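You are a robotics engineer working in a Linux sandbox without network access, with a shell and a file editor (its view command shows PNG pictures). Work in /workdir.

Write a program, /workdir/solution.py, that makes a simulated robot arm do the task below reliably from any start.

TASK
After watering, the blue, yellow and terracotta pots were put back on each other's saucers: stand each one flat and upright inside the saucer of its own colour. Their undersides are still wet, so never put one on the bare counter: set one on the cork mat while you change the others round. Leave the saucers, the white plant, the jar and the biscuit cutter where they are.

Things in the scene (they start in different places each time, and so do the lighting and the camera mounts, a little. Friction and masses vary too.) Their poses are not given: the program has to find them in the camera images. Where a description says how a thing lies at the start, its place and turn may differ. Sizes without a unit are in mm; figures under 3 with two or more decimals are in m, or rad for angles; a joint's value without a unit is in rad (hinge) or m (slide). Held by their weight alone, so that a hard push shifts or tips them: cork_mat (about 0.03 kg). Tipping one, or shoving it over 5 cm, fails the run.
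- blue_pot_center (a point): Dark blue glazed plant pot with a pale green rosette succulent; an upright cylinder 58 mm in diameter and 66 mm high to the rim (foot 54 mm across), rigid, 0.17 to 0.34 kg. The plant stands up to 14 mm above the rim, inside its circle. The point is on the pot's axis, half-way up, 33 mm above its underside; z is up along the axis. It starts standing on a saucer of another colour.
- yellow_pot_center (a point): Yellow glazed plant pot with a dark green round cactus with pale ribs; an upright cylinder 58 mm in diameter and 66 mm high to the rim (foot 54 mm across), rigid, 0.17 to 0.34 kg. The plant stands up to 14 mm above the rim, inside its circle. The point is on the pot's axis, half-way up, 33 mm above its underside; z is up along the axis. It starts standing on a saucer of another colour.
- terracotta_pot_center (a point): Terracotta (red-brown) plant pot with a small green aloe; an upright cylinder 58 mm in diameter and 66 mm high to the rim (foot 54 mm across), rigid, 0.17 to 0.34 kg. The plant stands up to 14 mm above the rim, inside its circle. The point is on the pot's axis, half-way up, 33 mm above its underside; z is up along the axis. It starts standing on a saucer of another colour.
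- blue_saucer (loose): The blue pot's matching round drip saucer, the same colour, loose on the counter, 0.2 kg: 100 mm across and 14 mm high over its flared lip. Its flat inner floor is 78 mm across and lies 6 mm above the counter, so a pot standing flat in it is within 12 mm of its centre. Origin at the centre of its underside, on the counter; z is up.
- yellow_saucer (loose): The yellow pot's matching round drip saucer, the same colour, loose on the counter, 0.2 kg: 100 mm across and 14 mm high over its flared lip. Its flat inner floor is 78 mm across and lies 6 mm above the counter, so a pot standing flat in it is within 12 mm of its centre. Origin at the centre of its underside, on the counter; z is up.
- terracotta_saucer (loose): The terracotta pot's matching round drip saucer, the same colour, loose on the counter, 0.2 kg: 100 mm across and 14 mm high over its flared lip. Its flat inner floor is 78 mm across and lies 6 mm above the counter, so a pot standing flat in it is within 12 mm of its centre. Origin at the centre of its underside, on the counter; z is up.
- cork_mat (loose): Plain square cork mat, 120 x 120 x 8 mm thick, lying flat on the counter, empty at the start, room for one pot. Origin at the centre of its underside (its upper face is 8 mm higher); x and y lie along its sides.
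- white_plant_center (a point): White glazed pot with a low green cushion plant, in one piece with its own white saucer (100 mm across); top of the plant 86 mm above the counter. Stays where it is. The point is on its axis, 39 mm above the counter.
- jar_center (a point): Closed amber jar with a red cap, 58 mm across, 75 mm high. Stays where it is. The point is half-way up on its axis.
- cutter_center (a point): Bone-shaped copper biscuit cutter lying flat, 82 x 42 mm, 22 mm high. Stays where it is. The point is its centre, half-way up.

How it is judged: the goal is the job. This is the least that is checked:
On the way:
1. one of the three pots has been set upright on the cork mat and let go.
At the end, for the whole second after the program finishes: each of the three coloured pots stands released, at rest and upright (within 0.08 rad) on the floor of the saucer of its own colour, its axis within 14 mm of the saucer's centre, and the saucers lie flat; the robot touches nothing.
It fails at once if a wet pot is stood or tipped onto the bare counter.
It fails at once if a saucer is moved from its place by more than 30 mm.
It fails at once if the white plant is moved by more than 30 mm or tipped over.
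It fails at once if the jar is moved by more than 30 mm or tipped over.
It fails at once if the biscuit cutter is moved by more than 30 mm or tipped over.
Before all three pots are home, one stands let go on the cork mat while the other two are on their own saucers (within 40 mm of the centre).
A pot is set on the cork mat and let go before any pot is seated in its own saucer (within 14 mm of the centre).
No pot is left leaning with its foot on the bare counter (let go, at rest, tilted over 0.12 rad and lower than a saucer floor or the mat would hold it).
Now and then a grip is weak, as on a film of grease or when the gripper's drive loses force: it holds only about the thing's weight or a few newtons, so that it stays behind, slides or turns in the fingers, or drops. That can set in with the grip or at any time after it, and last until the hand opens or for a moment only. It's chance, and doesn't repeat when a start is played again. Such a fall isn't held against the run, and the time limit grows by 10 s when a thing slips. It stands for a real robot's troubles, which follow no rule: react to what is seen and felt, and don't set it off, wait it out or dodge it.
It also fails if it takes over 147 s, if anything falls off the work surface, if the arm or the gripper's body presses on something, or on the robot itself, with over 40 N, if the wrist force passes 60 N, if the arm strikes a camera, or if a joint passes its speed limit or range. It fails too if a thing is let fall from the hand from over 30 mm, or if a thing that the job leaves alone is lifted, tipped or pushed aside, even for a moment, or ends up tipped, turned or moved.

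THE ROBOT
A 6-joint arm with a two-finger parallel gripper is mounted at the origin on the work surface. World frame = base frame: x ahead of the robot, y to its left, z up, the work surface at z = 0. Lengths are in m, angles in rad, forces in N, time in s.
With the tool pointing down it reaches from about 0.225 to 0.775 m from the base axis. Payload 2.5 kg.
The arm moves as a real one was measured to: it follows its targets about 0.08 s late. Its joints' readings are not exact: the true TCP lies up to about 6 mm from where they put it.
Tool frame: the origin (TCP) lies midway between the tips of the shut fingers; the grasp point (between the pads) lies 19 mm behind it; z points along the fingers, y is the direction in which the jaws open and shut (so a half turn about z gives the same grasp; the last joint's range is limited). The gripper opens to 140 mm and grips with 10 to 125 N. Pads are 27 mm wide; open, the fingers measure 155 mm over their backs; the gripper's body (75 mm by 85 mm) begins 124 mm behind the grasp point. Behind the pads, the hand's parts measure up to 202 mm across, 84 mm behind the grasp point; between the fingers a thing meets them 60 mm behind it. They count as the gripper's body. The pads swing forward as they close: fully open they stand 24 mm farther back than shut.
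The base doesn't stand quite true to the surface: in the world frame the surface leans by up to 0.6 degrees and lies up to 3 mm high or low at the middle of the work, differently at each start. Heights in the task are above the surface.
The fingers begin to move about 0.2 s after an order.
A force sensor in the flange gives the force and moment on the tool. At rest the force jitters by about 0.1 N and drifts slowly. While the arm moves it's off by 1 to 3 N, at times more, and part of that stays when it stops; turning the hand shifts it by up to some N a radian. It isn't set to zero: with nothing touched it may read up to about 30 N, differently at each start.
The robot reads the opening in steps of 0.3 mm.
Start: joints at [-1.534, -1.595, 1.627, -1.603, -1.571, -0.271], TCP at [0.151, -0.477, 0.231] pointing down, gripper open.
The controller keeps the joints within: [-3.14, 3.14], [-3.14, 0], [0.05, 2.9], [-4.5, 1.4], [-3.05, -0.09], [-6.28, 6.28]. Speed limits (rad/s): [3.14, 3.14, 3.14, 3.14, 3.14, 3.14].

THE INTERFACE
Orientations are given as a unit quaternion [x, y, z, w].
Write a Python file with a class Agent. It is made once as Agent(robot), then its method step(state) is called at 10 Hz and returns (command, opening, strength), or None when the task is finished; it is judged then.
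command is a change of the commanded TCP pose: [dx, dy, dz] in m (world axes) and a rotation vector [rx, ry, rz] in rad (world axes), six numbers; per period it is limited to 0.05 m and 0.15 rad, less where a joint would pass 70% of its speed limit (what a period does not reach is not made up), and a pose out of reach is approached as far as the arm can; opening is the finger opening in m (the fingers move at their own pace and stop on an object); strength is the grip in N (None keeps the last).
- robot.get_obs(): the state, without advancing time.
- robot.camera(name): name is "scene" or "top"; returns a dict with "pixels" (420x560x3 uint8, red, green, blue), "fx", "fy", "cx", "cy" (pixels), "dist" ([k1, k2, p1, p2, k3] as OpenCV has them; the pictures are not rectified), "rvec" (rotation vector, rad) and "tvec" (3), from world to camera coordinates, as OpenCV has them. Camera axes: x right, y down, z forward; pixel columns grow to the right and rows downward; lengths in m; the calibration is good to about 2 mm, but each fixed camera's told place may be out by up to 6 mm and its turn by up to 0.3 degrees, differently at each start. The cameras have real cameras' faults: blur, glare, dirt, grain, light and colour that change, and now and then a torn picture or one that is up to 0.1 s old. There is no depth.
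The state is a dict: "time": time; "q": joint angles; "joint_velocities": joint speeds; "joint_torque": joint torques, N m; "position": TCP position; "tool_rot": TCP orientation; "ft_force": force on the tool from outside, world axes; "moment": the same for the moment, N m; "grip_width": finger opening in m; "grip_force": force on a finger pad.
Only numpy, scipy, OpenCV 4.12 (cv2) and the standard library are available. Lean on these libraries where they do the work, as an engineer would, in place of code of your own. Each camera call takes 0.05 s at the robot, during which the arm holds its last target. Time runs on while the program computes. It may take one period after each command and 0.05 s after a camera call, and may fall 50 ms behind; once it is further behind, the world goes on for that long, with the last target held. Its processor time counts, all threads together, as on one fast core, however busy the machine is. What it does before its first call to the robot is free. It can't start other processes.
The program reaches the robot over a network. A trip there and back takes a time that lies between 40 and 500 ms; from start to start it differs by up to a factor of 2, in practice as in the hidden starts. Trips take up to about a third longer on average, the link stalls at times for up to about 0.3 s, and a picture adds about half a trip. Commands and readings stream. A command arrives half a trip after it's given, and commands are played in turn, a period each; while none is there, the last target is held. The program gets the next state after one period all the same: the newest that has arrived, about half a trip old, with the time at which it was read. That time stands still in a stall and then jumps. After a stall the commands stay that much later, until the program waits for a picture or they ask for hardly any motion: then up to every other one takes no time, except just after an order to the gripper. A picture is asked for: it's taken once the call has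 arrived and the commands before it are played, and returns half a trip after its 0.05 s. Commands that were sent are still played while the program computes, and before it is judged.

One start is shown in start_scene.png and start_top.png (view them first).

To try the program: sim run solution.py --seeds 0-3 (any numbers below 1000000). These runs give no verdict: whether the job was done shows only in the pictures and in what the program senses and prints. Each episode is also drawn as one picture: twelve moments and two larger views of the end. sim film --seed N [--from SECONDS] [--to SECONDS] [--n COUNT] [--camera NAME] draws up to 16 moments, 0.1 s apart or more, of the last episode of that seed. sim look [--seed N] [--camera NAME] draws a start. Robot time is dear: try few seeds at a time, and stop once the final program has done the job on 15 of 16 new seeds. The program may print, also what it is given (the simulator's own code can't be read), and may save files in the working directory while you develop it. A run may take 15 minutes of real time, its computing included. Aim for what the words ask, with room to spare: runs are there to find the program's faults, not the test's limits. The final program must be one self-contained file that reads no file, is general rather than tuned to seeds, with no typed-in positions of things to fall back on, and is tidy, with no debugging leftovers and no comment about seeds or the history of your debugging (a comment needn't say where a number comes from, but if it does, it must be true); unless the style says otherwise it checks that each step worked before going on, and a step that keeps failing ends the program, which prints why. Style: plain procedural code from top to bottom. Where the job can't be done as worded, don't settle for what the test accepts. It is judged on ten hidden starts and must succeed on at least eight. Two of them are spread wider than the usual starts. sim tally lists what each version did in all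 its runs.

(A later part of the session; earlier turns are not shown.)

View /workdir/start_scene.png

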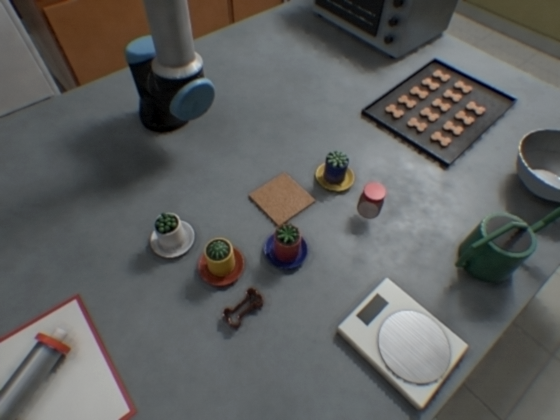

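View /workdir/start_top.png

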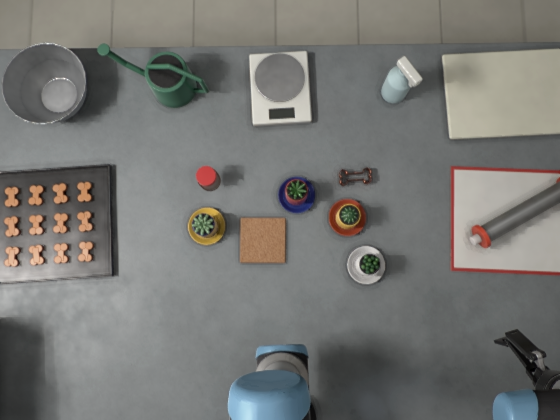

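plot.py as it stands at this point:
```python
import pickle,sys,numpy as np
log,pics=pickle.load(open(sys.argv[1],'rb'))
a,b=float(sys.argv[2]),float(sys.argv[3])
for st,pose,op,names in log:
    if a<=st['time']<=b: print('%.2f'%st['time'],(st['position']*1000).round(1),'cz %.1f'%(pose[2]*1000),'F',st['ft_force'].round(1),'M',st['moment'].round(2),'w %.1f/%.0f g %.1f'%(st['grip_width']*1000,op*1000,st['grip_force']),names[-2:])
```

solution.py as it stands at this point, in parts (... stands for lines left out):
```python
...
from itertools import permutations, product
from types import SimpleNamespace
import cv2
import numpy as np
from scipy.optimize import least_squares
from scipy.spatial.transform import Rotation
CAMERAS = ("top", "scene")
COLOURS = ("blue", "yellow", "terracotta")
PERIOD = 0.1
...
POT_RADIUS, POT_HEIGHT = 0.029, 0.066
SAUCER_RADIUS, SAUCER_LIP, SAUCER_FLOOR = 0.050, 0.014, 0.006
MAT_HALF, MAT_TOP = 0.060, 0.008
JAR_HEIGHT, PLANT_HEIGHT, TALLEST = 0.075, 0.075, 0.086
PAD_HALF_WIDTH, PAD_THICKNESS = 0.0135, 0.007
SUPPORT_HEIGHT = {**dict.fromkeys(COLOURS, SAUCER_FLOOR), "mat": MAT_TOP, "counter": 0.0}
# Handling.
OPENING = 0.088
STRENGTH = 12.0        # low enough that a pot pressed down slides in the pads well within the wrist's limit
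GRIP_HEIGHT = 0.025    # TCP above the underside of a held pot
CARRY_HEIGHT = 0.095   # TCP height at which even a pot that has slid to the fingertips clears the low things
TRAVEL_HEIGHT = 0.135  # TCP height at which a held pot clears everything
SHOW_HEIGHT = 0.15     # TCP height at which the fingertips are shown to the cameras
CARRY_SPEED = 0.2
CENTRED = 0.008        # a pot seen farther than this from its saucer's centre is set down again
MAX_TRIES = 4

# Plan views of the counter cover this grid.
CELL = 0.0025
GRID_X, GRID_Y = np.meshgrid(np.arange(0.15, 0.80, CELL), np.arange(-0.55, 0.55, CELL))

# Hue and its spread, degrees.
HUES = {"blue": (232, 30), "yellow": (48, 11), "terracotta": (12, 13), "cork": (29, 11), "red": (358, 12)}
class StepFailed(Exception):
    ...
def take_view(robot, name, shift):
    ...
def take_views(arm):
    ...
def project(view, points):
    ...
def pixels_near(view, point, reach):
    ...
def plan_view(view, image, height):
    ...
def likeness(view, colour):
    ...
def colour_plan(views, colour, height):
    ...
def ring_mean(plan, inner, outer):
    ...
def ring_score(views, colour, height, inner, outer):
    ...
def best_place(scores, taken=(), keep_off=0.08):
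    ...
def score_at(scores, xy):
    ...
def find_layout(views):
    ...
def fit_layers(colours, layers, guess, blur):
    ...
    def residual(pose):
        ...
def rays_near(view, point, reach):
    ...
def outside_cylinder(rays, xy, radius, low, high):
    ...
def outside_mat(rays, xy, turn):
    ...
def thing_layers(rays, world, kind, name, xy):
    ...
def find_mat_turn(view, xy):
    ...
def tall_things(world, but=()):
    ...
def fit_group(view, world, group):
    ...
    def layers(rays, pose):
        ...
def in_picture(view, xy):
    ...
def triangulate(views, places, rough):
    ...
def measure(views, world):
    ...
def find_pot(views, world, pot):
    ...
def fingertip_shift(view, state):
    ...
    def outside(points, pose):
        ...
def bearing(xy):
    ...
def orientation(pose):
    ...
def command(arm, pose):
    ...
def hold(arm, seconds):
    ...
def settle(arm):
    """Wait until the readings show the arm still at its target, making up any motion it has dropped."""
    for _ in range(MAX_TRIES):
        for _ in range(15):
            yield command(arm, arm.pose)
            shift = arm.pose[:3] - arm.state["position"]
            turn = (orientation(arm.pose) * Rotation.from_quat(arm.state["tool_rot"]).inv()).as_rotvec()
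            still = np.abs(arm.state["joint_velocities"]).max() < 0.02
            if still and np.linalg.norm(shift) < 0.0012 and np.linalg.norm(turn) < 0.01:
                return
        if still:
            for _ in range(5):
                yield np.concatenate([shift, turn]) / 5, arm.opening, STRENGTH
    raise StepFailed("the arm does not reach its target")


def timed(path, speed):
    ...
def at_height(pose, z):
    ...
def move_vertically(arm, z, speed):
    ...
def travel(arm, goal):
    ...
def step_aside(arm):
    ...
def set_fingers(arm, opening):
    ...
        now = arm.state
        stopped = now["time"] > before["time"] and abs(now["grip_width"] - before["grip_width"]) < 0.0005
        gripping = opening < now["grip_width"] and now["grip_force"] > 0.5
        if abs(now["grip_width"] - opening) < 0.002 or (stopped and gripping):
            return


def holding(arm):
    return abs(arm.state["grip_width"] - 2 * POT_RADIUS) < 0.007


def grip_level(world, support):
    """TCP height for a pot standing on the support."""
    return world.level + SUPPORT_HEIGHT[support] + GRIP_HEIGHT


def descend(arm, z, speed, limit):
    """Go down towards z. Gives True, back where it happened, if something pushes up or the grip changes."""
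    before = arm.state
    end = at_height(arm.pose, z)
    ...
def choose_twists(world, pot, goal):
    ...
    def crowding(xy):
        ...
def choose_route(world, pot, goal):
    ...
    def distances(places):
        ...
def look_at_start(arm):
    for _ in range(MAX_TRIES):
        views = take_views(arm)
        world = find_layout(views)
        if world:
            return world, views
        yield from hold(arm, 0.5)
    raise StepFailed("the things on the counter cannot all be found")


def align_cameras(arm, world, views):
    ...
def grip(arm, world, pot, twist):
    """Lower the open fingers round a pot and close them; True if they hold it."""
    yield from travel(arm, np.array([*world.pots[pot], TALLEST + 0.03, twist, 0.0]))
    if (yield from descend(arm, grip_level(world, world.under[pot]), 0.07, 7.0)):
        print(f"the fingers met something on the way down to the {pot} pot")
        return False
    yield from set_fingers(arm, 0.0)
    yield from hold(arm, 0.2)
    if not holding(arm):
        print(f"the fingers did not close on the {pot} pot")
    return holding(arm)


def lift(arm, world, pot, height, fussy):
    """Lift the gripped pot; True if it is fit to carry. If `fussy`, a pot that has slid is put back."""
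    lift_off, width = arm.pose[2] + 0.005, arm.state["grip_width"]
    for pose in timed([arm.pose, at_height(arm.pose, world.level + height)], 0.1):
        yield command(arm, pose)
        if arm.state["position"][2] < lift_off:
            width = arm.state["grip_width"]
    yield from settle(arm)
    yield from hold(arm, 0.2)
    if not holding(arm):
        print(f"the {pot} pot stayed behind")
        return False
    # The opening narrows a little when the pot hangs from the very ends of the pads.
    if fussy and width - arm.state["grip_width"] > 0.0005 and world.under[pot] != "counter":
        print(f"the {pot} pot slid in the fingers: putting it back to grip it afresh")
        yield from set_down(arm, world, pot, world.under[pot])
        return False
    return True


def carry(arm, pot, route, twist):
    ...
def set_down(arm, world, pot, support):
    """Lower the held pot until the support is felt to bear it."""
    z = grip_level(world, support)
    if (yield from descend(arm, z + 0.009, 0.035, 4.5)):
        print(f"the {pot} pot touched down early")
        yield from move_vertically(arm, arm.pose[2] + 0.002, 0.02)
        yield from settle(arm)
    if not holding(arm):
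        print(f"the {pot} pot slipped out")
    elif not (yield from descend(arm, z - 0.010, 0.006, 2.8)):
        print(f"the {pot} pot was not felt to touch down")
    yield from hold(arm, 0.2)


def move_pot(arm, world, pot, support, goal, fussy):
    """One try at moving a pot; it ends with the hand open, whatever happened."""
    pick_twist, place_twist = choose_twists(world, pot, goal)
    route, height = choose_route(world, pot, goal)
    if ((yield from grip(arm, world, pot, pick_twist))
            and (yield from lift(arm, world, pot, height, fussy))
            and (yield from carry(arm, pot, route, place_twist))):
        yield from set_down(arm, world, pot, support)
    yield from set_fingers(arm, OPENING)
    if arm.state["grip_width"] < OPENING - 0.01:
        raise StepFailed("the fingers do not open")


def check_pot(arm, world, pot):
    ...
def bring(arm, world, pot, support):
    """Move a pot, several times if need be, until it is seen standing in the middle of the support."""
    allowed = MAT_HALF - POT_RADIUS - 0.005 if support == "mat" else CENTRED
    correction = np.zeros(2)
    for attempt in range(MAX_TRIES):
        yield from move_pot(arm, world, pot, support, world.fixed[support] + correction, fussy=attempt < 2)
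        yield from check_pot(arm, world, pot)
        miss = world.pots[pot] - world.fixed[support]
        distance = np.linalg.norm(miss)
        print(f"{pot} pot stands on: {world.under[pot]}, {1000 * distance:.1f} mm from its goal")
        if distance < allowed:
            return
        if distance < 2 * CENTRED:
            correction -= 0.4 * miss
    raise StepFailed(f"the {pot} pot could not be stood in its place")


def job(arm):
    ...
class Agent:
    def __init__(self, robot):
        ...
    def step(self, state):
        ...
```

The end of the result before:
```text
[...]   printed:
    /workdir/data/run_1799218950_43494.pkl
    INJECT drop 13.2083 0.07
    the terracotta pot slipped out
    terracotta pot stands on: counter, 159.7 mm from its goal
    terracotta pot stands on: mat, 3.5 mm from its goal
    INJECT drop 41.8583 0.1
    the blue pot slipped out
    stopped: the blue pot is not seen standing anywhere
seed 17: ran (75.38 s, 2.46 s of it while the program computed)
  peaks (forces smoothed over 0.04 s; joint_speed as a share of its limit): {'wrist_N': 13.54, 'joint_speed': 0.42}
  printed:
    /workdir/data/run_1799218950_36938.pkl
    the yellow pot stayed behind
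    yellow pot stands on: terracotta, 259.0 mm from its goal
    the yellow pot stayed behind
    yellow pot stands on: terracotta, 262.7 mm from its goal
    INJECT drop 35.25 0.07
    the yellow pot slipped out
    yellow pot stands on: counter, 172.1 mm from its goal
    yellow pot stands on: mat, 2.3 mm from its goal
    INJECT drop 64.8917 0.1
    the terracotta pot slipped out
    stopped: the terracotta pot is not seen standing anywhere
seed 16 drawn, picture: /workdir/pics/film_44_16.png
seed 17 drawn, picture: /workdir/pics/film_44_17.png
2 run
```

```bash
cd /workdir; python3 plot.py data/run_1799218950_36938.pkl 9.5 12 | cut -c1-140; echo; python3 plot.py data/run_1799218950_36938.pkl 20 23.5 | cut -c1-140;  echo; python3 plot.py data/run_1799218950_36938.pkl 31.5 34 | cut -c1-140
```

```text
9.59 [485.5 -12.6  42.5] cz 35.0 F [20.7 -0.1 -6.7] M [0.26 0.9  0.75] w 88.1/88 g 0.0 ['grip', 'descend']
9.68 [485.5 -12.6  38.4] cz 35.0 F [20.7  0.1 -7.8] M [0.3  0.9  0.74] w 88.1/88 g 0.0 ['grip', 'descend']
9.79 [485.4 -12.6  35.7] cz 35.0 F [21.3  0.6 -7.8] M [0.25 0.91 0.77] w 88.1/88 g 0.0 ['grip', 'descend']
9.88 [485.5 -12.6  35. ] cz 35.0 F [21.   0.3 -7. ] M [0.24 0.88 0.75] w 88.1/88 g 0.0 ['grip', 'descend']
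9.99 [485.5 -12.6  34.9] cz 35.0 F [20.7  0.6 -6.6] M [0.23 0.87 0.74] w 88.1/0 g 0.0 ['grip', 'set_fingers']
10.08 [485.5 -12.6  35. ] cz 35.0 F [20.7  0.5 -6.6] M [0.23 0.87 0.74] w 88.1/0 g 0.0 ['grip', 'set_fingers']
10.19 [485.5 -12.6  34.9] cz 35.0 F [20.7  0.4 -6.5] M [0.23 0.88 0.74] w 88.1/0 g 0.0 ['grip', 'set_fingers']
10.29 [485.5 -12.6  34.9] cz 35.0 F [20.9  0.4 -6.5] M [0.24 0.87 0.74] w 88.1/0 g 0.0 ['grip', 'set_fingers']
10.39 [485.5 -12.6  35. ] cz 35.0 F [20.9  0.2 -6.6] M [0.23 0.87 0.74] w 72.0/0 g 0.0 ['grip', 'set_fingers']
10.49 [485.7 -12.6  35.1] cz 35.0 F [20.9  0.  -4.9] M [0.31 0.92 0.74] w 57.3/0 g 12.2 ['grip', 'set_fingers']
10.58 [485.7 -12.6  35.1] cz 35.0 F [21.1 -0.1 -4.4] M [0.32 0.89 0.75] w 57.3/0 g 12.2 ['grip', 'hold']
10.68 [485.6 -12.6  35.1] cz 35.0 F [21.   0.1 -6. ] M [0.23 0.83 0.74] w 57.0/0 g 13.1 ['grip', 'hold']
10.78 [485.6 -12.6  35. ] cz 35.7 F [21.   0.3 -6. ] M [0.23 0.86 0.75] w 57.0/0 g 13.1 ['move_pot', 'lift']
10.88 [485.7 -12.7  35.1] cz 38.8 F [20.9  0.1 -5.7] M [0.24 0.85 0.75] w 57.0/0 g 13.1 ['move_pot', 'lift']
10.98 [485.6 -12.7  35.1] cz 44.9 F [21.3  0.2 -8. ] M [0.21 0.8  0.75] w 57.0/0 g 13.0 ['move_pot', 'lift']
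11.07 [485.4 -12.6  35.7] cz 53.2 F [21.5  0.9 -8.2] M [0.2  0.85 0.76] w 57.0/0 g 12.8 ['move_pot', 'lift']
11.19 [485.3 -12.6  39.1] cz 62.4 F [21.2  0.4 -9.5] M [0.22 0.84 0.74] w 57.0/0 g 12.2 ['move_pot', 'lift']
11.29 [485.4 -12.6  45. ] cz 71.5 F [22.1  0.3 -9.5] M [0.21 0.87 0.76] w 57.0/0 g 12.2 ['move_pot', 'lift']
11.39 [485.4 -12.6  53.2] cz 80.7 F [ 20.9   0.  -10.3] M [0.31 0.92 0.75] w 56.7/0 g 12.2 ['move_pot', 'lift']
11.49 [485.5 -12.6  62.2] cz 89.0 F [20.1  1.  -7.7] M [0.3  0.91 0.74] w 56.7/0 g 12.2 ['move_pot', 'lift']
11.58 [485.5 -12.6  70.6] cz 95.1 F [20.1  0.1 -8.4] M [0.26 0.9  0.75] w 56.2/0 g 12.1 ['move_pot', 'lift']
11.69 [485.5 -12.6  80.5] cz 98.2 F [21.1 -0.  -9.5] M [0.17 0.81 0.75] w 34.5/0 g 14.6 ['move_pot', 'lift']
11.79 [485.5 -12.6  88.6] cz 99.0 F [21.5  0.6 -8.8] M [0.28 0.89 0.75] w 34.5/0 g 14.5 ['move_pot', 'lift']
11.89 [485.6 -12.6  94.6] cz 99.0 F [22.2  0.9 -8.7] M [0.25 0.9  0.76] w 34.5/0 g 14.5 ['lift', 'settle']
11.98 [485.5 -12.6  97.6] cz 99.0 F [21.8  0.2 -8.1] M [0.26 0.9  0.77] w 34.5/0 g 14.5 ['lift', 'settle']

20.02 [489.9 -22.6  61.7] cz 42.7 F [20.2  0.8 -7.8] M [0.24 0.87 0.74] w 88.1/88 g 0.0 ['grip', 'descend']
20.12 [489.9 -22.6  55.6] cz 38.2 F [21.   1.2 -8.3] M [0.23 0.88 0.75] w 88.1/88 g 0.0 ['grip', 'descend']
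20.22 [489.9 -22.6  48.9] cz 36.0 F [21.6  0.8 -7.3] M [0.25 0.88 0.75] w 88.1/88 g 0.0 ['grip', 'descend']
20.32 [489.8 -22.6  42.9] cz 35.4 F [21.7  0.5 -7.4] M [0.24 0.9  0.77] w 88.1/88 g 0.0 ['grip', 'descend']
20.42 [489.8 -22.6  38.5] cz 35.4 F [21.  -0.1 -7.3] M [0.25 0.87 0.74] w 88.1/88 g 0.0 ['grip', 'descend']
20.52 [489.8 -22.5  36.1] cz 35.4 F [20.9  0.7 -7.5] M [0.25 0.9  0.76] w 88.1/88 g 0.0 ['grip', 'descend']
20.62 [489.8 -22.6  35.4] cz 35.4 F [21.4  1.  -6.9] M [0.22 0.89 0.78] w 88.1/88 g 0.0 ['grip', 'descend']
20.72 [489.9 -22.6  35.4] cz 35.4 F [21.3  1.1 -6.9] M [0.22 0.89 0.77] w 88.1/0 g 0.0 ['grip', 'set_fingers']
20.82 [489.9 -22.6  35.4] cz 35.4 F [21.4  1.2 -6.8] M [0.21 0.89 0.77] w 88.1/0 g 0.0 ['grip', 'set_fingers']
20.92 [489.9 -22.6  35.4] cz 35.4 F [21.4  1.1 -6.7] M [0.21 0.89 0.77] w 88.1/0 g 0.0 ['grip', 'set_fingers']
21.02 [489.9 -22.6  35.4] cz 35.4 F [21.2  1.2 -6.9] M [0.21 0.9  0.78] w 88.1/0 g 0.0 ['grip', 'set_fingers']
21.12 [489.9 -22.6  35.4] cz 35.4 F [21.4  1.  -7. ] M [0.21 0.89 0.78] w 69.8/0 g 0.0 ['grip', 'set_fingers']
21.22 [490.1 -22.6  35.6] cz 35.4 F [21.4  0.8 -5.1] M [0.22 0.87 0.77] w 57.0/0 g 12.5 ['grip', 'set_fingers']
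21.32 [490.1 -22.6  35.6] cz 35.4 F [21.2  1.1 -4.9] M [0.23 0.85 0.77] w 57.0/0 g 12.5 ['grip', 'hold']
21.42 [490.  -22.6  35.5] cz 35.4 F [21.6  0.6 -5.6] M [0.18 0.82 0.77] w 57.0/0 g 12.6 ['grip', 'hold']
21.52 [490.  -22.6  35.5] cz 36.2 F [21.6  0.9 -5.6] M [0.2  0.84 0.76] w 57.0/0 g 12.6 ['move_pot', 'lift']
21.62 [490.  -22.6  35.5] cz 39.2 F [21.6  0.7 -5.9] M [0.19 0.84 0.76] w 57.0/0 g 12.6 ['move_pot', 'lift']
21.73 [489.9 -22.6  35.6] cz 45.3 F [21.1  0.8 -8.3] M [0.19 0.84 0.76] w 57.0/0 g 12.5 ['move_pot', 'lift']
21.82 [489.7 -22.6  36.6] cz 53.7 F [21.5  0.6 -8.7] M [0.21 0.87 0.77] w 57.0/0 g 12.2 ['move_pot', 'lift']
21.92 [489.7 -22.5  39.5] cz 62.8 F [21.6  1.3 -9.3] M [0.21 0.89 0.78] w 57.0/0 g 12.2 ['move_pot', 'lift']
22.02 [489.7 -22.6  46.1] cz 72.0 F [20.9  1.2 -9.5] M [0.2  0.86 0.76] w 57.0/0 g 12.2 ['move_pot', 'lift']
22.12 [489.8 -22.6  54.4] cz 81.1 F [20.4  1.6 -8.8] M [0.25 0.86 0.73] w 56.7/0 g 12.2 ['move_pot', 'lift']
22.22 [489.8 -22.6  62.7] cz 89.5 F [21.4  1.2 -8.7] M [0.29 0.93 0.77] w 56.7/0 g 12.2 ['move_pot', 'lift']
22.32 [489.8 -22.6  72.6] cz 95.6 F [20.8  0.2 -8.1] M [0.25 0.86 0.75] w 55.6/0 g 11.8 ['move_pot', 'lift']
22.43 [489.9 -22.6  81.7] cz 98.6 F [21.3  0.9 -8.6] M [0.21 0.87 0.78] w 34.2/0 g 12.5 ['move_pot', 'lift']
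22.52 [490.  -22.6  89.2] cz 99.4 F [21.   0.3 -6.8] M [0.26 0.89 0.77] w 9.5/0 g 0.0 ['move_pot', 'lift']
22.62 [490.  -22.6  95.2] cz 99.4 F [21.1  1.  -7.4] M [0.26 0.9  0.77] w 0.0/0 g 0.0 ['lift', 'settle']
22.72 [490.  -22.6  98.4] cz 99.4 F [21.1  1.  -7.4] M [0.26 0.89 0.76] w 0.0/0 g 0.0 ['lift', 'settle']
22.82 [489.9 -22.6  99.3] cz 99.4 F [21.  1. -7.] M [0.23 0.89 0.77] w 0.0/0 g 0.0 ['lift', 'hold']
22.93 [489.9 -22.6  99.4] cz 99.4 F [20.8  0.8 -7.2] M [0.25 0.88 0.75] w 0.0/0 g 0.0 ['lift', 'hold']
23.02 [489.9 -22.6  99.4] cz 99.4 F [21.   0.6 -7.4] M [0.25 0.89 0.75] w 0.0/88 g 0.0 ['move_pot', 'set_fingers']
23.10 [489.9 -22.6  99.4] cz 99.4 F [20.8  0.9 -7. ] M [0.24 0.89 0.75] w 0.0/88 g 0.0 ['move_pot', 'set_fingers']
23.22 [489.9 -22.6  99.4] cz 99.4 F [21.2  0.8 -7.5] M [0.25 0.89 0.75] w 0.0/88 g 0.0 ['move_pot', 'set_fingers']
23.32 [489.9 -22.6  99.4] cz 99.4 F [20.9  1.  -7.2] M [0.25 0.88 0.75] w 0.0/88 g 0.0 ['move_pot', 'set_fingers']
23.42 [489.9 -22.6  99.4] cz 99.4 F [21.   0.8 -7.4] M [0.25 0.88 0.75] w 16.1/88 g 0.0 ['move_pot', 'set_fingers']

31.55 [487.6 -19.   35.7] cz 35.4 F [21.   0.9 -6.8] M [0.22 0.9  0.76] w 88.1/88 g 0.0 ['grip', 'descend']
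31.65 [487.7 -19.   35.4] cz 35.4 F [21.3  0.8 -7.2] M [0.24 0.9  0.77] w 88.1/88 g 0.0 ['grip', 'descend']
31.74 [487.7 -19.   35.4] cz 35.4 F [21.   0.6 -7.1] M [0.24 0.9  0.76] w 88.1/0 g 0.0 ['grip', 'set_fingers']
31.85 [487.7 -19.   35.4] cz 35.4 F [21.2  0.5 -7.3] M [0.25 0.9  0.76] w 88.1/0 g 0.0 ['grip', 'set_fingers']
31.94 [487.7 -19.   35.4] cz 35.4 F [21.1  0.5 -7.1] M [0.25 0.9  0.76] w 88.1/0 g 0.0 ['grip', 'set_fingers']
32.04 [487.7 -19.   35.4] cz 35.4 F [21.4  0.4 -7.3] M [0.25 0.89 0.77] w 87.0/0 g 0.0 ['grip', 'set_fingers']
32.15 [487.7 -19.   35.4] cz 35.4 F [21.3  0.5 -7.2] M [0.25 0.89 0.76] w 61.4/0 g 0.0 ['grip', 'set_fingers']
32.24 [487.9 -19.1  35.5] cz 35.4 F [21.4  1.1 -5.5] M [0.23 0.82 0.76] w 57.0/0 g 12.6 ['grip', 'set_fingers']
32.34 [487.9 -19.1  35.6] cz 35.4 F [21.7  0.8 -5.4] M [0.23 0.82 0.76] w 57.0/0 g 12.6 ['grip', 'hold']
32.45 [487.9 -19.1  35.6] cz 35.4 F [21.4  0.7 -5.1] M [0.22 0.82 0.76] w 57.0/0 g 12.6 ['grip', 'hold']
32.53 [487.9 -19.1  35.5] cz 36.2 F [21.5  0.7 -5.5] M [0.22 0.82 0.76] w 57.0/0 g 12.6 ['move_pot', 'lift']
32.64 [487.9 -19.1  35.6] cz 39.2 F [21.2  0.8 -5.3] M [0.22 0.82 0.77] w 57.0/0 g 12.6 ['move_pot', 'lift']
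32.74 [487.7 -19.   35.7] cz 45.3 F [21.   0.6 -9. ] M [0.25 0.91 0.77] w 57.0/0 g 12.4 ['move_pot', 'lift']
32.85 [487.5 -19.   37.3] cz 53.7 F [21.7  0.3 -9.1] M [0.27 0.91 0.78] w 57.0/0 g 12.4 ['move_pot', 'lift']
32.95 [487.5 -19.   41.6] cz 62.8 F [21.   0.5 -9.5] M [0.27 0.88 0.75] w 57.0/0 g 12.4 ['move_pot', 'lift']
33.05 [487.5 -19.   48.6] cz 72.0 F [20.4  0.2 -9.9] M [0.28 0.87 0.74] w 57.0/0 g 12.4 ['move_pot', 'lift']
33.14 [487.6 -19.   56.6] cz 81.1 F [ 21.6   1.3 -10.2] M [0.26 0.89 0.77] w 57.0/0 g 12.4 ['move_pot', 'lift']
33.24 [487.6 -19.   65.7] cz 89.5 F [22.   1.  -9.8] M [0.26 0.91 0.78] w 57.0/0 g 12.4 ['move_pot', 'lift']
33.35 [487.6 -19.   75.6] cz 95.6 F [20.6 -0.2 -9.2] M [0.27 0.88 0.75] w 57.0/0 g 12.4 ['move_pot', 'lift']
33.45 [487.7 -19.   84.4] cz 98.6 F [21.5  0.3 -8.1] M [0.25 0.88 0.76] w 57.0/0 g 12.4 ['move_pot', 'lift']
33.55 [487.7 -19.   91.9] cz 99.4 F [20.5  1.2 -9.6] M [0.29 0.89 0.75] w 57.0/0 g 12.4 ['move_pot', 'lift']
33.65 [487.7 -19.   96.7] cz 99.4 F [20.1  0.9 -8.5] M [0.24 0.86 0.73] w 57.0/0 g 12.4 ['lift', 'settle']
33.75 [487.7 -19.   98.8] cz 99.4 F [21.2  1.  -8.9] M [0.26 0.88 0.76] w 57.0/0 g 12.4 ['lift', 'settle']
33.83 [487.7 -19.   99.3] cz 99.4 F [21.2  0.5 -9.2] M [0.27 0.88 0.75] w 57.0/0 g 12.4 ['lift', 'hold']
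33.94 [487.6 -19.   99.3] cz 99.4 F [21.4  0.5 -9.5] M [0.27 0.9  0.76] w 57.0/0 g 12.4 ['lift', 'hold']
```

```bash
cd /workdir; python3 - <<'E'
s=open('solution.py').read()
def rep(a,b):
    global s
    assert s.count(a)==1,a
    s=s.replace(a,b)
def between(a,b,new):
    global s
    i=s.index(a); j=s.index(b,i); s=s[:i]+new+s[j:]
rep("CARRY_SPEED = 0.2\n","CARRY_SPEED = 0.07     # m/s, slow enough that a pot that falls on the flat stays upright\n")
rep("MAX_TRIES = 4","MAX_TRIES = 6")
rep('''def holding(arm):
    return abs(arm.state["grip_width"] - 2 * POT_RADIUS) < 0.007
''','''def holding(arm):
    """True with a pot in the closed fingers, even one that has slid and hangs by its plant."""
    return arm.state["grip_width"] > 0.01


def holding_by_wall(arm):
    return abs(arm.state["grip_width"] - 2 * POT_RADIUS) < 0.007
''')
rep('''    if not holding(arm):
        print(f"the fingers did not close on the {pot} pot")
    return holding(arm)''','''    if not holding_by_wall(arm):
        print(f"the fingers did not close on the {pot} pot")
    return holding_by_wall(arm)''')
rep('''def lift(arm, world, pot, height, fussy):
    """Lift the gripped pot; True if it is fit to carry. If `fussy`, a pot that has slid is put back."""''','''def lift(arm, world, pot, height):
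    """Lift the gripped pot; True if it is to be carried on. A pot that has slid is put back, but not on the counter."""''')
rep("if fussy and width","if width")
rep("def move_pot(arm, world, pot, support, goal, fussy)","def move_pot(arm, world, pot, support, goal)")
rep("pot, height, fussy))","pot, height))")
rep("for attempt in range(MAX_TRIES)","for _ in range(MAX_TRIES)")
rep(", fussy=attempt < 2)",")")
rep('''    if (yield from descend(arm, z + 0.009, 0.035, 4.5)):
        print(f"the {pot} pot touched down early")
''','''    hanging_lower = 0.0 if holding_by_wall(arm) else POT_HEIGHT - GRIP_HEIGHT + 0.005
    if (yield from descend(arm, z + hanging_lower + 0.009, 0.035, 4.5)):
        print(f"the {pot} pot was felt early on the way down")
''')
open('solution.py','w').write(s)
E
cat solution.py; awk 'length>120' solution.py
```

```text
"""Stand three plant pots in the saucers of their own colour, parking one on the cork mat.

The job is written as generators, run from top to bottom: each `yield` is one control period.
"""
from itertools import permutations, product
from types import SimpleNamespace

import cv2
import numpy as np
from scipy.optimize import least_squares
from scipy.spatial.transform import Rotation

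CAMERAS = ("top", "scene")
COLOURS = ("blue", "yellow", "terracotta")
PERIOD = 0.1

# Sizes of things, m.
POT_RADIUS, POT_HEIGHT = 0.029, 0.066
SAUCER_RADIUS, SAUCER_LIP, SAUCER_FLOOR = 0.050, 0.014, 0.006
MAT_HALF, MAT_TOP = 0.060, 0.008
JAR_HEIGHT, PLANT_HEIGHT, TALLEST = 0.075, 0.075, 0.086
PAD_HALF_WIDTH, PAD_THICKNESS = 0.0135, 0.007
SUPPORT_HEIGHT = {**dict.fromkeys(COLOURS, SAUCER_FLOOR), "mat": MAT_TOP, "counter": 0.0}

# Handling.
OPENING = 0.088
STRENGTH = 12.0        # low enough that a pot pressed down slides in the pads well within the wrist's limit
GRIP_HEIGHT = 0.025    # TCP above the underside of a held pot
CARRY_HEIGHT = 0.095   # TCP height at which even a pot that has slid to the fingertips clears the low things
TRAVEL_HEIGHT = 0.135  # TCP height at which a held pot clears everything
SHOW_HEIGHT = 0.15     # TCP height at which the fingertips are shown to the cameras
CARRY_SPEED = 0.07     # m/s, slow enough that a pot that falls on the flat stays upright
CENTRED = 0.008        # a pot seen farther than this from its saucer's centre is set down again
MAX_TRIES = 6

# Plan views of the counter cover this grid.
CELL = 0.0025
GRID_X, GRID_Y = np.meshgrid(np.arange(0.15, 0.80, CELL), np.arange(-0.55, 0.55, CELL))

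# Hue and its spread, degrees.
HUES = {"blue": (232, 30), "yellow": (48, 11), "terracotta": (12, 13), "cork": (29, 11), "red": (358, 12)}


class StepFailed(Exception):
    """A step keeps failing, so the program ends."""


# ---------------------------------------------------------------- pictures

def take_view(robot, name, shift):
    """Median of three pictures, in colours relative to the counter's, with the camera's geometry."""
    frames = [robot.camera(name) for _ in range(3)]
    cam = frames[0]
    image = np.median([frame["pixels"] for frame in frames], axis=0).astype(np.float32)
    small = cv2.resize(image, None, fx=0.25, fy=0.25, interpolation=cv2.INTER_AREA).astype(np.uint8)
    counter = cv2.resize(cv2.medianBlur(small, 31), image.shape[1::-1]).astype(np.float32)
    rgb = (image + 2) / (counter + 2)
    rot = cv2.Rodrigues(np.asarray(cam["rvec"], float))[0]
    matrix = np.array([[cam["fx"], 0, cam["cx"] + shift[0]], [0, cam["fy"], cam["cy"] + shift[1]], [0, 0, 1]])
    smooth = cv2.GaussianBlur(rgb, (0, 0), 0.8)
    return SimpleNamespace(rgb=rgb, smooth=smooth, hsv=cv2.cvtColor(smooth, cv2.COLOR_RGB2HSV),
                           matrix=matrix, dist=np.asarray(cam["dist"], float), rot=rot, eye=-rot.T @ cam["tvec"])


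def take_views(arm):
    return [take_view(arm.robot, name, shift) for name, shift in zip(CAMERAS, arm.shifts)]


def project(view, points):
    local = (np.reshape(points, (-1, 3)) - view.eye) @ view.rot.T
    return cv2.projectPoints(local, np.zeros(3), np.zeros(3), view.matrix, view.dist)[0][:, 0]


def pixels_near(view, point, reach):
    """Columns and rows of the pixels within `reach` (m) of a point."""
    u, v = project(view, point)[0]
    rows, cols = np.ogrid[:view.rgb.shape[0], :view.rgb.shape[1]]
    radius = reach * view.matrix[0, 0] / (view.rot[2] @ (point - view.eye))
    return np.nonzero((cols - u) ** 2 + (rows - v) ** 2 < radius ** 2)[::-1]


# ---------------------------------------------------------------- finding things roughly

def plan_view(view, image, height):
    """The image resampled onto the grid, as if all it shows lay at one height."""
    corner = np.array([GRID_X[0, 0], GRID_Y[0, 0], height])
    plane = view.rot @ np.column_stack([[CELL, 0, 0], [0, CELL, 0], corner - view.eye])
    maps = cv2.initUndistortRectifyMap(view.matrix, view.dist, np.linalg.inv(plane), np.eye(3),
                                       GRID_X.shape[::-1], cv2.CV_32FC1)
    return cv2.remap(image, *maps, cv2.INTER_LINEAR)


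def likeness(view, colour):
    """From 0 to 1, how much each pixel has the colour; "marked" is anything but plain counter."""
    if colour == "green":
        red, green, blue = cv2.split(view.smooth)
        return np.clip(((green - np.maximum(red, blue)) / (green + 0.1) - 0.02) / 0.1, 0, 1)
    hue, saturation, value = cv2.split(view.hsv)
    if colour == "marked":
        return np.clip(2 * np.abs(value - 1) + saturation, 0, 1)
    if colour == "copper":
        return likeness(view, "terracotta") * np.clip((1 - value) / 0.25, 0, 1)
    middle, spread = HUES[colour]
    off = np.abs(hue - middle)
    return np.exp(-(np.minimum(off, 360 - off) / spread) ** 2) * np.clip((saturation - 0.08) / 0.15, 0, 1)


def colour_plan(views, colour, height):
    return np.mean([plan_view(view, likeness(view, colour), height) for view in views], axis=0)


def ring_mean(plan, inner, outer):
    n = int(outer / CELL) + 1
    radius = np.hypot(*np.mgrid[-n:n + 1, -n:n + 1]) * CELL
    ring = ((radius >= inner) & (radius <= outer)).astype(np.float32)
    return cv2.filter2D(plan, -1, ring / ring.sum(), borderType=cv2.BORDER_CONSTANT)


def ring_score(views, colour, height, inner, outer):
    """High where a ring of the colour lies at that height with none of the colour around it."""
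    plan = colour_plan(views, colour, height)
    return ring_mean(plan, inner, outer) - ring_mean(plan, outer + 0.008, outer + 0.020)


def best_place(scores, taken=(), keep_off=0.08):
    for place in taken:
        scores = np.where((GRID_X - place[0]) ** 2 + (GRID_Y - place[1]) ** 2 < keep_off ** 2, -np.inf, scores)
    best = np.argmax(scores)
    return np.array([GRID_X.flat[best], GRID_Y.flat[best]]), scores.flat[best]


def score_at(scores, xy):
    return scores[round((xy[1] - GRID_Y[0, 0]) / CELL), round((xy[0] - GRID_X[0, 0]) / CELL)]


def find_layout(views):
    """Rough places of everything at the start, or None if something is not clearly seen."""
    plants = ring_score(views, "green", PLANT_HEIGHT, 0, 0.024)
    searches = {colour: (ring_score(views, colour, SAUCER_LIP, 0.035, 0.048) + 0.5 * plants, 0.35)
                for colour in COLOURS}
    searches["mat"] = ring_mean(colour_plan(views, "cork", MAT_TOP), 0, MAT_HALF), 0.3
    searches["white plant"] = plants, 0.25
    searches["jar"] = ring_score(views, "red", JAR_HEIGHT, 0, 0.025), 0.3
    searches["cutter"] = (ring_mean(colour_plan(views, "copper", 0.011), 0, 0.035)
                          - 0.5 * ring_mean(colour_plan(views, "marked", 0.0), 0.050, 0.060)), -np.inf
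    fixed = {}
    for name, (scores, needed) in searches.items():
        fixed[name], score = best_place(scores, fixed.values())
        if score < needed:
            print(f"not clearly seen: {name}")
            return None
    walls = {colour: ring_mean(colour_plan(views[1:], colour, 0.025), 0, 0.022) for colour in COLOURS}
    mix_ups = [order for order in permutations(COLOURS) if all(a != b for a, b in zip(order, COLOURS))]
    order = max(mix_ups, key=lambda saucers: sum(score_at(walls[pot], fixed[saucer])
                                                 for pot, saucer in zip(COLOURS, saucers)))
    return SimpleNamespace(fixed=fixed, under=dict(zip(COLOURS, order)), mat_turn=None, level=0.0,
                           pots={pot: fixed[saucer] for pot, saucer in zip(COLOURS, order)})


# ---------------------------------------------------------------- measuring things finely

def fit_layers(colours, layers, guess, blur):
    """Fit a stack of flat-coloured shapes to pixels; returns the pose and the share of variance explained.

    `layers(pose)` gives, from back to front, how far each pixel lies outside each shape.
    The colours of the shapes and the background are solved for, so the lighting does not matter.
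    """
    def residual(pose):
        cover = np.ones((len(colours), 1))
        for outside in layers(pose):
            share = 0.5 - 0.5 * np.tanh(outside[:, None] / blur)
            cover = np.hstack([cover * (1 - share), share])
        paint = np.linalg.solve(cover.T @ cover + 1e-6 * np.eye(cover.shape[1]), cover.T @ colours)
        return (cover @ paint - colours).ravel()

    fit = least_squares(residual, guess, method="lm", ftol=1e-3, x_scale=1.0, max_nfev=120)
    return fit.x, 1 - 2 * fit.cost / np.sum((colours - colours.mean(axis=0)) ** 2)


def rays_near(view, point, reach):
    """Colours of the pixels near a point, mostly without brightness, and their rays: xy = foot + slope * z."""
    cols, rows = pixels_near(view, point, reach)
    flat = cv2.undistortPoints(np.column_stack([cols, rows]).astype(float)[:, None], view.matrix, view.dist)
    directions = cv2.convertPointsToHomogeneous(flat)[:, 0] @ view.rot
    slope = directions[:, :2] / directions[:, 2:]
    rgb = view.rgb[rows, cols]
    return rgb - 0.9 * rgb.mean(axis=1, keepdims=True), np.stack([view.eye[:2] - slope * view.eye[2], slope])


def outside_cylinder(rays, xy, radius, low, high):
    foot, slope = rays
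    z = np.clip(np.sum((xy - foot) * slope, axis=1) / (np.sum(slope ** 2, axis=1) + 1e-9), low, high)
    return np.linalg.norm(foot + slope * z[:, None] - xy, axis=1) - radius


def outside_mat(rays, xy, turn):
    cos, sin = np.cos(turn), np.sin(turn)
    return np.abs((rays[0] + rays[1] * MAT_TOP - xy) @ [[cos, -sin], [sin, cos]]).max(axis=1) - MAT_HALF


def thing_layers(rays, world, kind, name, xy):
    if name == "mat":
        return [outside_mat(rays, xy, world.mat_turn)]
    if kind == "support":
        return [outside_cylinder(rays, xy, SAUCER_RADIUS, SAUCER_LIP - 0.003, SAUCER_LIP)]
    base = SUPPORT_HEIGHT[world.under[name]]
    rim = base + POT_HEIGHT
    return [outside_cylinder(rays, xy, POT_RADIUS, base + 0.003, rim),  # the glaze near the foot mirrors the saucer
            outside_cylinder(rays, xy, POT_RADIUS, base + 0.020, rim),
            np.minimum(outside_cylinder(rays, xy, POT_RADIUS - 0.003, rim, rim),
                       outside_cylinder(rays, xy, 0.018, rim, rim + 0.008))]


def find_mat_turn(view, xy):
    colours, rays = rays_near(view, np.append(xy, MAT_TOP), 1.4 * MAT_HALF)
    fits = [fit_layers(colours, lambda pose: [outside_mat(rays, pose[:2], pose[2])], [*xy, turn], 0.0025)
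            for turn in (0.25, 0.75, 1.25)]
    return max(fits, key=lambda fit: fit[1])[0][2]


def tall_things(world, but=()):
    others = [xy for pot, xy in world.pots.items() if pot not in but]
    return np.array(others + [world.fixed["white plant"], world.fixed["jar"]])


def fit_group(view, world, group):
    """Places, as one camera sees them, of things that overlap in the picture: [(kind, name, rough xy)]."""
    colours, rays = rays_near(view, np.append(group[-1][2], 0.03), 0.09)
    others = tall_things(world, but=[name for kind, name, _ in group if kind == "pot"])
    clear = np.all([outside_cylinder(rays, xy, POT_RADIUS + 0.005, 0, TALLEST) > 0 for xy in others], axis=0)

    def layers(rays, pose):
        return [layer for (kind, name, _), xy in zip(group, pose.reshape(-1, 2))
                for layer in thing_layers(rays, world, kind, name, xy)]

    pose = np.concatenate([xy for _, _, xy in group])
    for margin in (0.016, 0.008):
        use = clear & (np.min(layers(rays, pose), axis=0) < margin)
        near = rays[:, use]
        pose, _ = fit_layers(colours[use], lambda trial: layers(near, trial), pose, 0.0025)
    return pose.reshape(-1, 2)


def in_picture(view, xy):
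    u, v = project(view, np.append(xy, 0.03))[0]
    return 0 < u < view.rgb.shape[1] and 0 < v < view.rgb.shape[0]


def triangulate(views, places, rough):
    """Join the cameras' places for a thing into its xy and how much higher it stands than assumed.

    A fit that has strayed far from the rough place is left out.
    """
    rows, values = list(np.diag([1 / 0.02, 1 / 0.02, 1 / 0.004])), [*rough / 0.02, 0.0]
    for view, xy in zip(views, places):
        if np.linalg.norm(xy - rough) < 0.018:
            slope = (view.eye[:2] - xy) / view.eye[2]
            error = 0.001 + 0.002 * np.linalg.norm(slope)
            rows += list(np.column_stack([np.eye(2), -slope]) / error)
            values += list(xy / error)
    solution = np.linalg.lstsq(rows, values, rcond=None)[0]
    return solution[:2], solution[2]


def measure(views, world):
    """Refine the places of the saucers, the mat and the pots, and the height of the counter."""
    levels = []
    for support in SUPPORT_HEIGHT:
        group = [("pot", pot, world.pots[pot]) for pot in COLOURS if world.under[pot] == support]
        if support != "counter":
            group.insert(0, ("support", support, world.fixed[support]))
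        if not group:
            continue
        seeing = [view for view in views if in_picture(view, group[0][2])]
        fits = [fit_group(view, world, group) for view in seeing]
        for i, (kind, name, rough) in enumerate(group):
            xy, level = triangulate(seeing, [fit[i] for fit in fits], rough)
            if kind == "pot":
                world.pots[name] = xy
            else:
                world.fixed[name] = xy
                levels.append(level)
    world.level = np.median(levels)


def find_pot(views, world, pot):
    """Find a pot that has been moved and what it stands on; False if it is not seen standing."""
    plants = ring_score(views, "green", PLANT_HEIGHT, 0, 0.024)
    xy, score = best_place(plants, tall_things(world, but=[pot]), keep_off=0.045)
    if score < 0.25:
        return False
    support = min((*COLOURS, "mat"), key=lambda name: np.linalg.norm(world.fixed[name] - xy))
    world.pots[pot] = xy
    world.under[pot] = support if np.linalg.norm(world.fixed[support] - xy) < SAUCER_RADIUS else "counter"
    return True


def fingertip_shift(view, state):
    """Pixels by which the shut fingertips are seen off the place the arm reports; None if not seen."""
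    turn = Rotation.from_quat(state["tool_rot"])
    corners = list(product((-PAD_HALF_WIDTH, PAD_HALF_WIDTH), (-PAD_THICKNESS, PAD_THICKNESS), (-0.08, 0.0)))
    outline = cv2.convexHull(project(view, state["position"] + turn.apply(corners)).astype(np.float32))[:, 0]
    edges = np.roll(outline, -1, axis=0) - outline
    normals = edges[:, ::-1] * [1, -1] / np.linalg.norm(edges, axis=1, keepdims=True)
    pixels = np.column_stack(pixels_near(view, state["position"], 0.028))

    def outside(points, pose):
        return (np.sum((points[:, None] - pose[:2] - outline) * normals, axis=2)).max(axis=1) - pose[2]

    grey = view.rgb.mean(axis=2)
    pad = outside(pixels, np.zeros(3)) < 0
    shift = max(product(range(-8, 9), repeat=2),
                key=lambda s: np.mean(grey[pixels[~pad, 1] + s[1], pixels[~pad, 0] + s[0]])
                - np.mean(grey[pixels[pad, 1] + s[1], pixels[pad, 0] + s[0]]))
    near = pixels[outside(pixels, np.zeros(3)) < 4] + shift
    pose, explained = fit_layers(grey[near[:, 1], near[:, 0], None], lambda trial: [outside(near, trial)],
< truncated lines 317-327 >
...entation(pose):
    """Tool orientation of a pose [x, y, z, twist, tilt].

    The tool points down with its x axis away from the base, is turned by the twist, then leant outwards.
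    """
    return Rotation.from_euler("zyz", [pose[3], -pose[4], bearing(pose)]) * Rotation.from_euler("x", np.pi)


def command(arm, pose):
    turn = orientation(pose) * orientation(arm.pose).inv()
    change = np.concatenate([pose[:3] - arm.pose[:3], turn.as_rotvec()])
    arm.pose = pose
    return change, arm.opening, STRENGTH


def hold(arm, seconds):
    for _ in range(round(seconds / PERIOD)):
        yield command(arm, arm.pose)


def settle(arm):
    """Wait until the readings show the arm still at its target, making up any motion it has dropped."""
    for _ in range(MAX_TRIES):
        for _ in range(15):
            yield command(arm, arm.pose)
            shift = arm.pose[:3] - arm.state["position"]
            turn = (orientation(arm.pose) * Rotation.from_quat(arm.state["tool_rot"]).inv()).as_rotvec()
            still = np.abs(arm.state["joint_velocities"]).max() < 0.02
            if still and np.linalg.norm(shift) < 0.0012 and np.linalg.norm(turn) < 0.01:
                return
        if still:
            for _ in range(5):
                yield np.concatenate([shift, turn]) / 5, arm.opening, STRENGTH
    raise StepFailed("the arm does not reach its target")


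def timed(path, speed):
    """Poses, one per period, that start and stop smoothly along a path at the given peak speed."""
    path = np.asarray(path)
    steps = np.diff(path, axis=0)
    swing = np.diff(bearing(path.T))
    turning = np.max(np.abs([swing, steps[:, 3], swing + steps[:, 3]]), axis=0)
    durations = np.maximum(np.linalg.norm(steps[:, :3], axis=1) / speed, np.hypot(turning / 1.3, steps[:, 4] / 0.7))
    times = np.concatenate([[0], np.cumsum(durations + 1e-9)])
    pace = np.convolve(np.ones(int(times[-1] / PERIOD) + 1), np.hanning(7)[1:-1])
    progress = np.cumsum(pace) / pace.sum() * times[-1]
    return np.column_stack([np.interp(progress, times, column) for column in path.T])


def at_height(pose, z):
    return np.array([pose[0], pose[1], z, pose[3], pose[4]])


def move_vertically(arm, z, speed):
    for pose in timed([arm.pose, at_height(arm.pose, z)], speed):
        yield command(arm, pose)


def travel(arm, goal):
    """Swing the empty hand round the base to a pose."""
    path = np.linspace(arm.pose, goal, 30)
    radius = np.linspace(np.hypot(*arm.pose[:2]), np.hypot(*goal[:2]), 30)
    angle = np.linspace(bearing(arm.pose), bearing(goal), 30)
    path[:, 0], path[:, 1] = radius * np.cos(angle), radius * np.sin(angle)
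    for pose in timed(path, 0.42):
        yield command(arm, pose)
    yield from settle(arm)


def step_aside(arm):
    """Take the hand up and out of both cameras' view of the things."""
    if arm.pose[2] < TRAVEL_HEIGHT - 0.005:
        yield from move_vertically(arm, TRAVEL_HEIGHT, 0.2)
    angle = np.copysign(1.3, arm.pose[1])
    yield from travel(arm, np.array([0.36 * np.cos(angle), 0.36 * np.sin(angle), 0.18, 0.0, 0.0]))


def set_fingers(arm, opening):
    """Order an opening and wait until the fingers have reached it or stopped on something."""
    arm.opening = opening
    for _ in range(40):
        before = arm.state
        yield command(arm, arm.pose)
        now = arm.state
        stopped = now["time"] > before["time"] and abs(now["grip_width"] - before["grip_width"]) < 0.0005
        gripping = opening < now["grip_width"] and now["grip_force"] > 0.5
        if abs(now["grip_width"] - opening) < 0.002 or (stopped and gripping):
            return


def holding(arm):
    """True with a pot in the closed fingers, even one that has slid and hangs by its plant."""
    return arm.state["grip_width"] > 0.01


def holding_by_wall(arm):
    return abs(arm.state["grip_width"] - 2 * POT_RADIUS) < 0.007


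def grip_level(world, support):
    """TCP height for a pot standing on the support."""
    return world.level + SUPPORT_HEIGHT[support] + GRIP_HEIGHT


def descend(arm, z, speed, limit):
    """Go down towards z. Gives True, back where it happened, if something pushes up or the grip changes."""
    before = arm.state
    end = at_height(arm.pose, z)
    for pose in [*timed([arm.pose, end], speed), end, end, end]:
        yield command(arm, pose)
        if (arm.state["ft_force"][2] - before["ft_force"][2] > limit
                or abs(arm.state["grip_width"] - before["grip_width"]) > 0.004):
            yield command(arm, at_height(arm.pose, arm.state["position"][2]))
            return True
    return False


# ---------------------------------------------------------------- planning a move

def choose_twists(world, pot, goal):
    """Twists of the hand for gripping and for letting go that keep the fingers clear of the neighbours.

    Small, equal twists are preferred: an error in the arm's reach then cancels between the two.
    """
    twists = np.linspace(-np.pi, np.pi, 49)
    neighbours = np.vstack([tall_things(world, but=[pot]), world.fixed["cutter"]])

    def crowding(xy):
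        jaws = np.column_stack([np.sin(twists + bearing(xy)), -np.cos(twists + bearing(xy))])
        offsets = neighbours - xy
        along = np.clip(jaws @ offsets.T, -0.08, 0.08)
        gaps = np.linalg.norm(offsets - along[..., None] * jaws[:, None], axis=2) - POT_RADIUS - 0.02
        return np.sum(np.clip(1 - gaps / 0.04, 0, None) ** 2, axis=1) + 0.04 * np.abs(twists)

    cost = crowding(world.pots[pot])[:, None] + crowding(goal) + 0.05 * (twists[:, None] - twists) ** 2
    pick, place = np.unravel_index(np.argmin(cost), cost.shape)
    return twists[pick], twists[place]


def choose_route(world, pot, goal):
    """A curve to the goal that passes over bare counter where it can, and the height to follow it at."""
    start = world.pots[pot]
    t = np.linspace(0, 1, 60)[:, None]
    side = (goal - start)[::-1] * [-1, 1] / (np.linalg.norm(goal - start) + 1e-9)
    bends = np.linspace(-0.3, 0.3, 21)
    routes = np.array([start + t * (goal - start) + 3 * t * (1 - t) * (a * (1 - t) + b * t) * side
                       for a, b in product(bends, bends)])
    things = np.array(list(world.fixed.values()))
    reach = np.linalg.norm(routes, axis=2)
    ends = reach[0, [0, -1]]
    within = ((reach > min(0.30, ends.min() - 0.01)) & (reach < max(0.72, ends.max() + 0.01))
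              & (routes[..., 1] > things[:, 1].min() - 0.03) & (routes[..., 1] < things[:, 1].max() + 0.03)).all(axis=1)

    def distances(places):
        return np.linalg.norm(routes[:, :, None] - places, axis=3)

    clear = distances(tall_things(world, but=[pot])).min(axis=(1, 2)) > 2 * POT_RADIUS + 0.018
    overlap = np.clip(1 - distances(things) / (SAUCER_RADIUS + POT_RADIUS + 0.015), 0, 0.3).sum(axis=2)
    lengths = np.linalg.norm(np.diff(routes, axis=1), axis=2)
    best = np.argmin(np.sum(lengths * (1 + 15 * overlap[:, 1:]), axis=1) + 2 * ~clear + 10 * ~within)
    return routes[best], CARRY_HEIGHT if clear[best] else TRAVEL_HEIGHT


# ---------------------------------------------------------------- the job

def look_at_start(arm):
    for _ in range(MAX_TRIES):
        views = take_views(arm)
        world = find_layout(views)
        if world:
            return world, views
        yield from hold(arm, 0.5)
    raise StepFailed("the things on the counter cannot all be found")


def align_cameras(arm, world, views):
    """Show the shut fingertips to both cameras against plain counter, and correct the cameras to the arm."""
    middle = np.mean([world.fixed[colour] for colour in COLOURS], axis=0)
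    scores = (-ring_mean(colour_plan(views, "marked", SHOW_HEIGHT), 0, 0.045)
              - 0.5 * np.hypot(GRID_X - middle[0], GRID_Y - middle[1]))
    scores[(np.abs(np.hypot(GRID_X, GRID_Y) - 0.60) > 0.06) | (np.abs(GRID_Y) > 0.25)] = -np.inf
    arm.opening = 0.0
    tried, shifts = [], [None] * len(CAMERAS)
    for twist in (-1.6, -0.9, -2.3) * 2:  # a pad that glares in one pose is dark in another
        tried.append(best_place(scores, tried, keep_off=0.06)[0])
        yield from travel(arm, np.array([*tried[-1], SHOW_HEIGHT, twist, 1.05]))
        yield from set_fingers(arm, 0.0)
        for i, name in enumerate(CAMERAS):
            if shifts[i] is None:
                shifts[i] = fingertip_shift(take_view(arm.robot, name, (0, 0)), arm.state)
        if all(shift is not None for shift in shifts):
            arm.shifts, arm.opening = shifts, OPENING
            return
    raise StepFailed("the fingertips cannot be found in the pictures")


def grip(arm, world, pot, twist):
    """Lower the open fingers round a pot and close them; True if they hold it."""
    yield from travel(arm, np.array([*world.pots[pot], TALLEST + 0.03, twist, 0.0]))
    if (yield from descend(arm, grip_level(world, world.under[pot]), 0.07, 7.0)):
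        print(f"the fingers met something on the way down to the {pot} pot")
        return False
    yield from set_fingers(arm, 0.0)
    yield from hold(arm, 0.2)
    if not holding_by_wall(arm):
        print(f"the fingers did not close on the {pot} pot")
    return holding_by_wall(arm)


def lift(arm, world, pot, height):
    """Lift the gripped pot; True if it is to be carried on. A pot that has slid is put back, but not on the counter."""
    lift_off, width = arm.pose[2] + 0.005, arm.state["grip_width"]
    for pose in timed([arm.pose, at_height(arm.pose, world.level + height)], 0.1):
        yield command(arm, pose)
        if arm.state["position"][2] < lift_off:
            width = arm.state["grip_width"]
    yield from settle(arm)
    yield from hold(arm, 0.2)
    if not holding(arm):
        print(f"the {pot} pot stayed behind")
        return False
    # The opening narrows a little when the pot hangs from the very ends of the pads.
    if width - arm.state["grip_width"] > 0.0005 and world.under[pot] != "counter":
        print(f"the {pot} pot slid in the fingers: putting it back to grip it afresh")
        yield from set_down(arm, world, pot, world.under[pot])
        return False
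    return True


def carry(arm, pot, route, twist):
    """Follow the route with a pot; False if it is lost on the way."""
    path = np.linspace(arm.pose, [*arm.pose[:3], twist, 0.0], len(route))
    path[:, :2] = route
    for pose in timed(path, CARRY_SPEED):
        yield command(arm, pose)
        if not holding(arm):
            print(f"the {pot} pot slipped out")
            return False
    yield from settle(arm)
    return True


def set_down(arm, world, pot, support):
    """Lower the held pot until the support is felt to bear it."""
    z = grip_level(world, support)
    hanging_lower = 0.0 if holding_by_wall(arm) else POT_HEIGHT - GRIP_HEIGHT + 0.005
    if (yield from descend(arm, z + hanging_lower + 0.009, 0.035, 4.5)):
        print(f"the {pot} pot was felt early on the way down")
        yield from move_vertically(arm, arm.pose[2] + 0.002, 0.02)
        yield from settle(arm)
    if not holding(arm):
        print(f"the {pot} pot slipped out")
    elif not (yield from descend(arm, z - 0.010, 0.006, 2.8)):
        print(f"the {pot} pot was not felt to touch down")
    yield from hold(arm, 0.2)


def move_pot(arm, world, pot, support, goal):
    """One try at moving a pot; it ends with the hand open, whatever happened."""
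    pick_twist, place_twist = choose_twists(world, pot, goal)
    route, height = choose_route(world, pot, goal)
    if ((yield from grip(arm, world, pot, pick_twist))
            and (yield from lift(arm, world, pot, height))
            and (yield from carry(arm, pot, route, place_twist))):
        yield from set_down(arm, world, pot, support)
    yield from set_fingers(arm, OPENING)
    if arm.state["grip_width"] < OPENING - 0.01:
        raise StepFailed("the fingers do not open")


def check_pot(arm, world, pot):
    """Look where a pot has ended up, and measure everything afresh."""
    yield from step_aside(arm)
    for _ in range(MAX_TRIES):
        views = take_views(arm)
        if find_pot(views, world, pot):
            measure(views, world)
            return
        yield from hold(arm, 0.5)
    raise StepFailed(f"the {pot} pot is not seen standing anywhere")


def bring(arm, world, pot, support):
    """Move a pot, several times if need be, until it is seen standing in the middle of the support."""
    allowed = MAT_HALF - POT_RADIUS - 0.005 if support == "mat" else CENTRED
    correction = np.zeros(2)
    for _ in range(MAX_TRIES):
        yield from move_pot(arm, world, pot, support, world.fixed[support] + correction)
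        yield from check_pot(arm, world, pot)
        miss = world.pots[pot] - world.fixed[support]
        distance = np.linalg.norm(miss)
        print(f"{pot} pot stands on: {world.under[pot]}, {1000 * distance:.1f} mm from its goal")
        if distance < allowed:
            return
        if distance < 2 * CENTRED:
            correction -= 0.4 * miss
    raise StepFailed(f"the {pot} pot could not be stood in its place")


def job(arm):
    position, tool_x = arm.state["position"], Rotation.from_quat(arm.state["tool_rot"]).apply([1, 0, 0])
    arm.pose = np.array([*position, bearing(tool_x) - bearing(position), 0.0])

    # Find the things, correct the cameras to the arm, then measure the things in the same pictures.
    world, views = yield from look_at_start(arm)
    yield from align_cameras(arm, world, views)
    for view, shift in zip(views, arm.shifts):
        view.matrix[:2, 2] += shift
    world = find_layout(views) or world
    world.mat_turn = find_mat_turn(views[0], world.fixed["mat"])
    measure(views, world)

    # Park the pot for which the mat is the least detour. That frees a saucer, and so does each pot that goes home.
    mat = world.fixed["mat"]
    first = min(COLOURS, key=lambda pot: np.linalg.norm(world.pots[pot] - mat) + np.linalg.norm(world.fixed[pot] - mat)
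                - np.linalg.norm(world.pots[pot] - world.fixed[pot]))
    second = world.under[first]
    third = world.under[second]
    yield from bring(arm, world, first, "mat")
    for pot in (second, third, first):
        yield from bring(arm, world, pot, pot)

    # The last look measured all three: see that the earlier ones are still in place.
    for pot in (second, third):
        if np.linalg.norm(world.pots[pot] - world.fixed[pot]) > CENTRED + 0.002:
            yield from bring(arm, world, pot, pot)
    print("all three pots stand in their own saucers")


class Agent:
    def __init__(self, robot):
        cv2.setNumThreads(1)
        self.arm = SimpleNamespace(robot=robot, state=None, pose=None, opening=OPENING, shifts=np.zeros((2, 2)))
        self.steps = job(self.arm)

    def step(self, state):
        self.arm.state = state
        try:
            return next(self.steps, None)
        except StepFailed as reason:
            print(f"stopped: {reason}")
            return None
```

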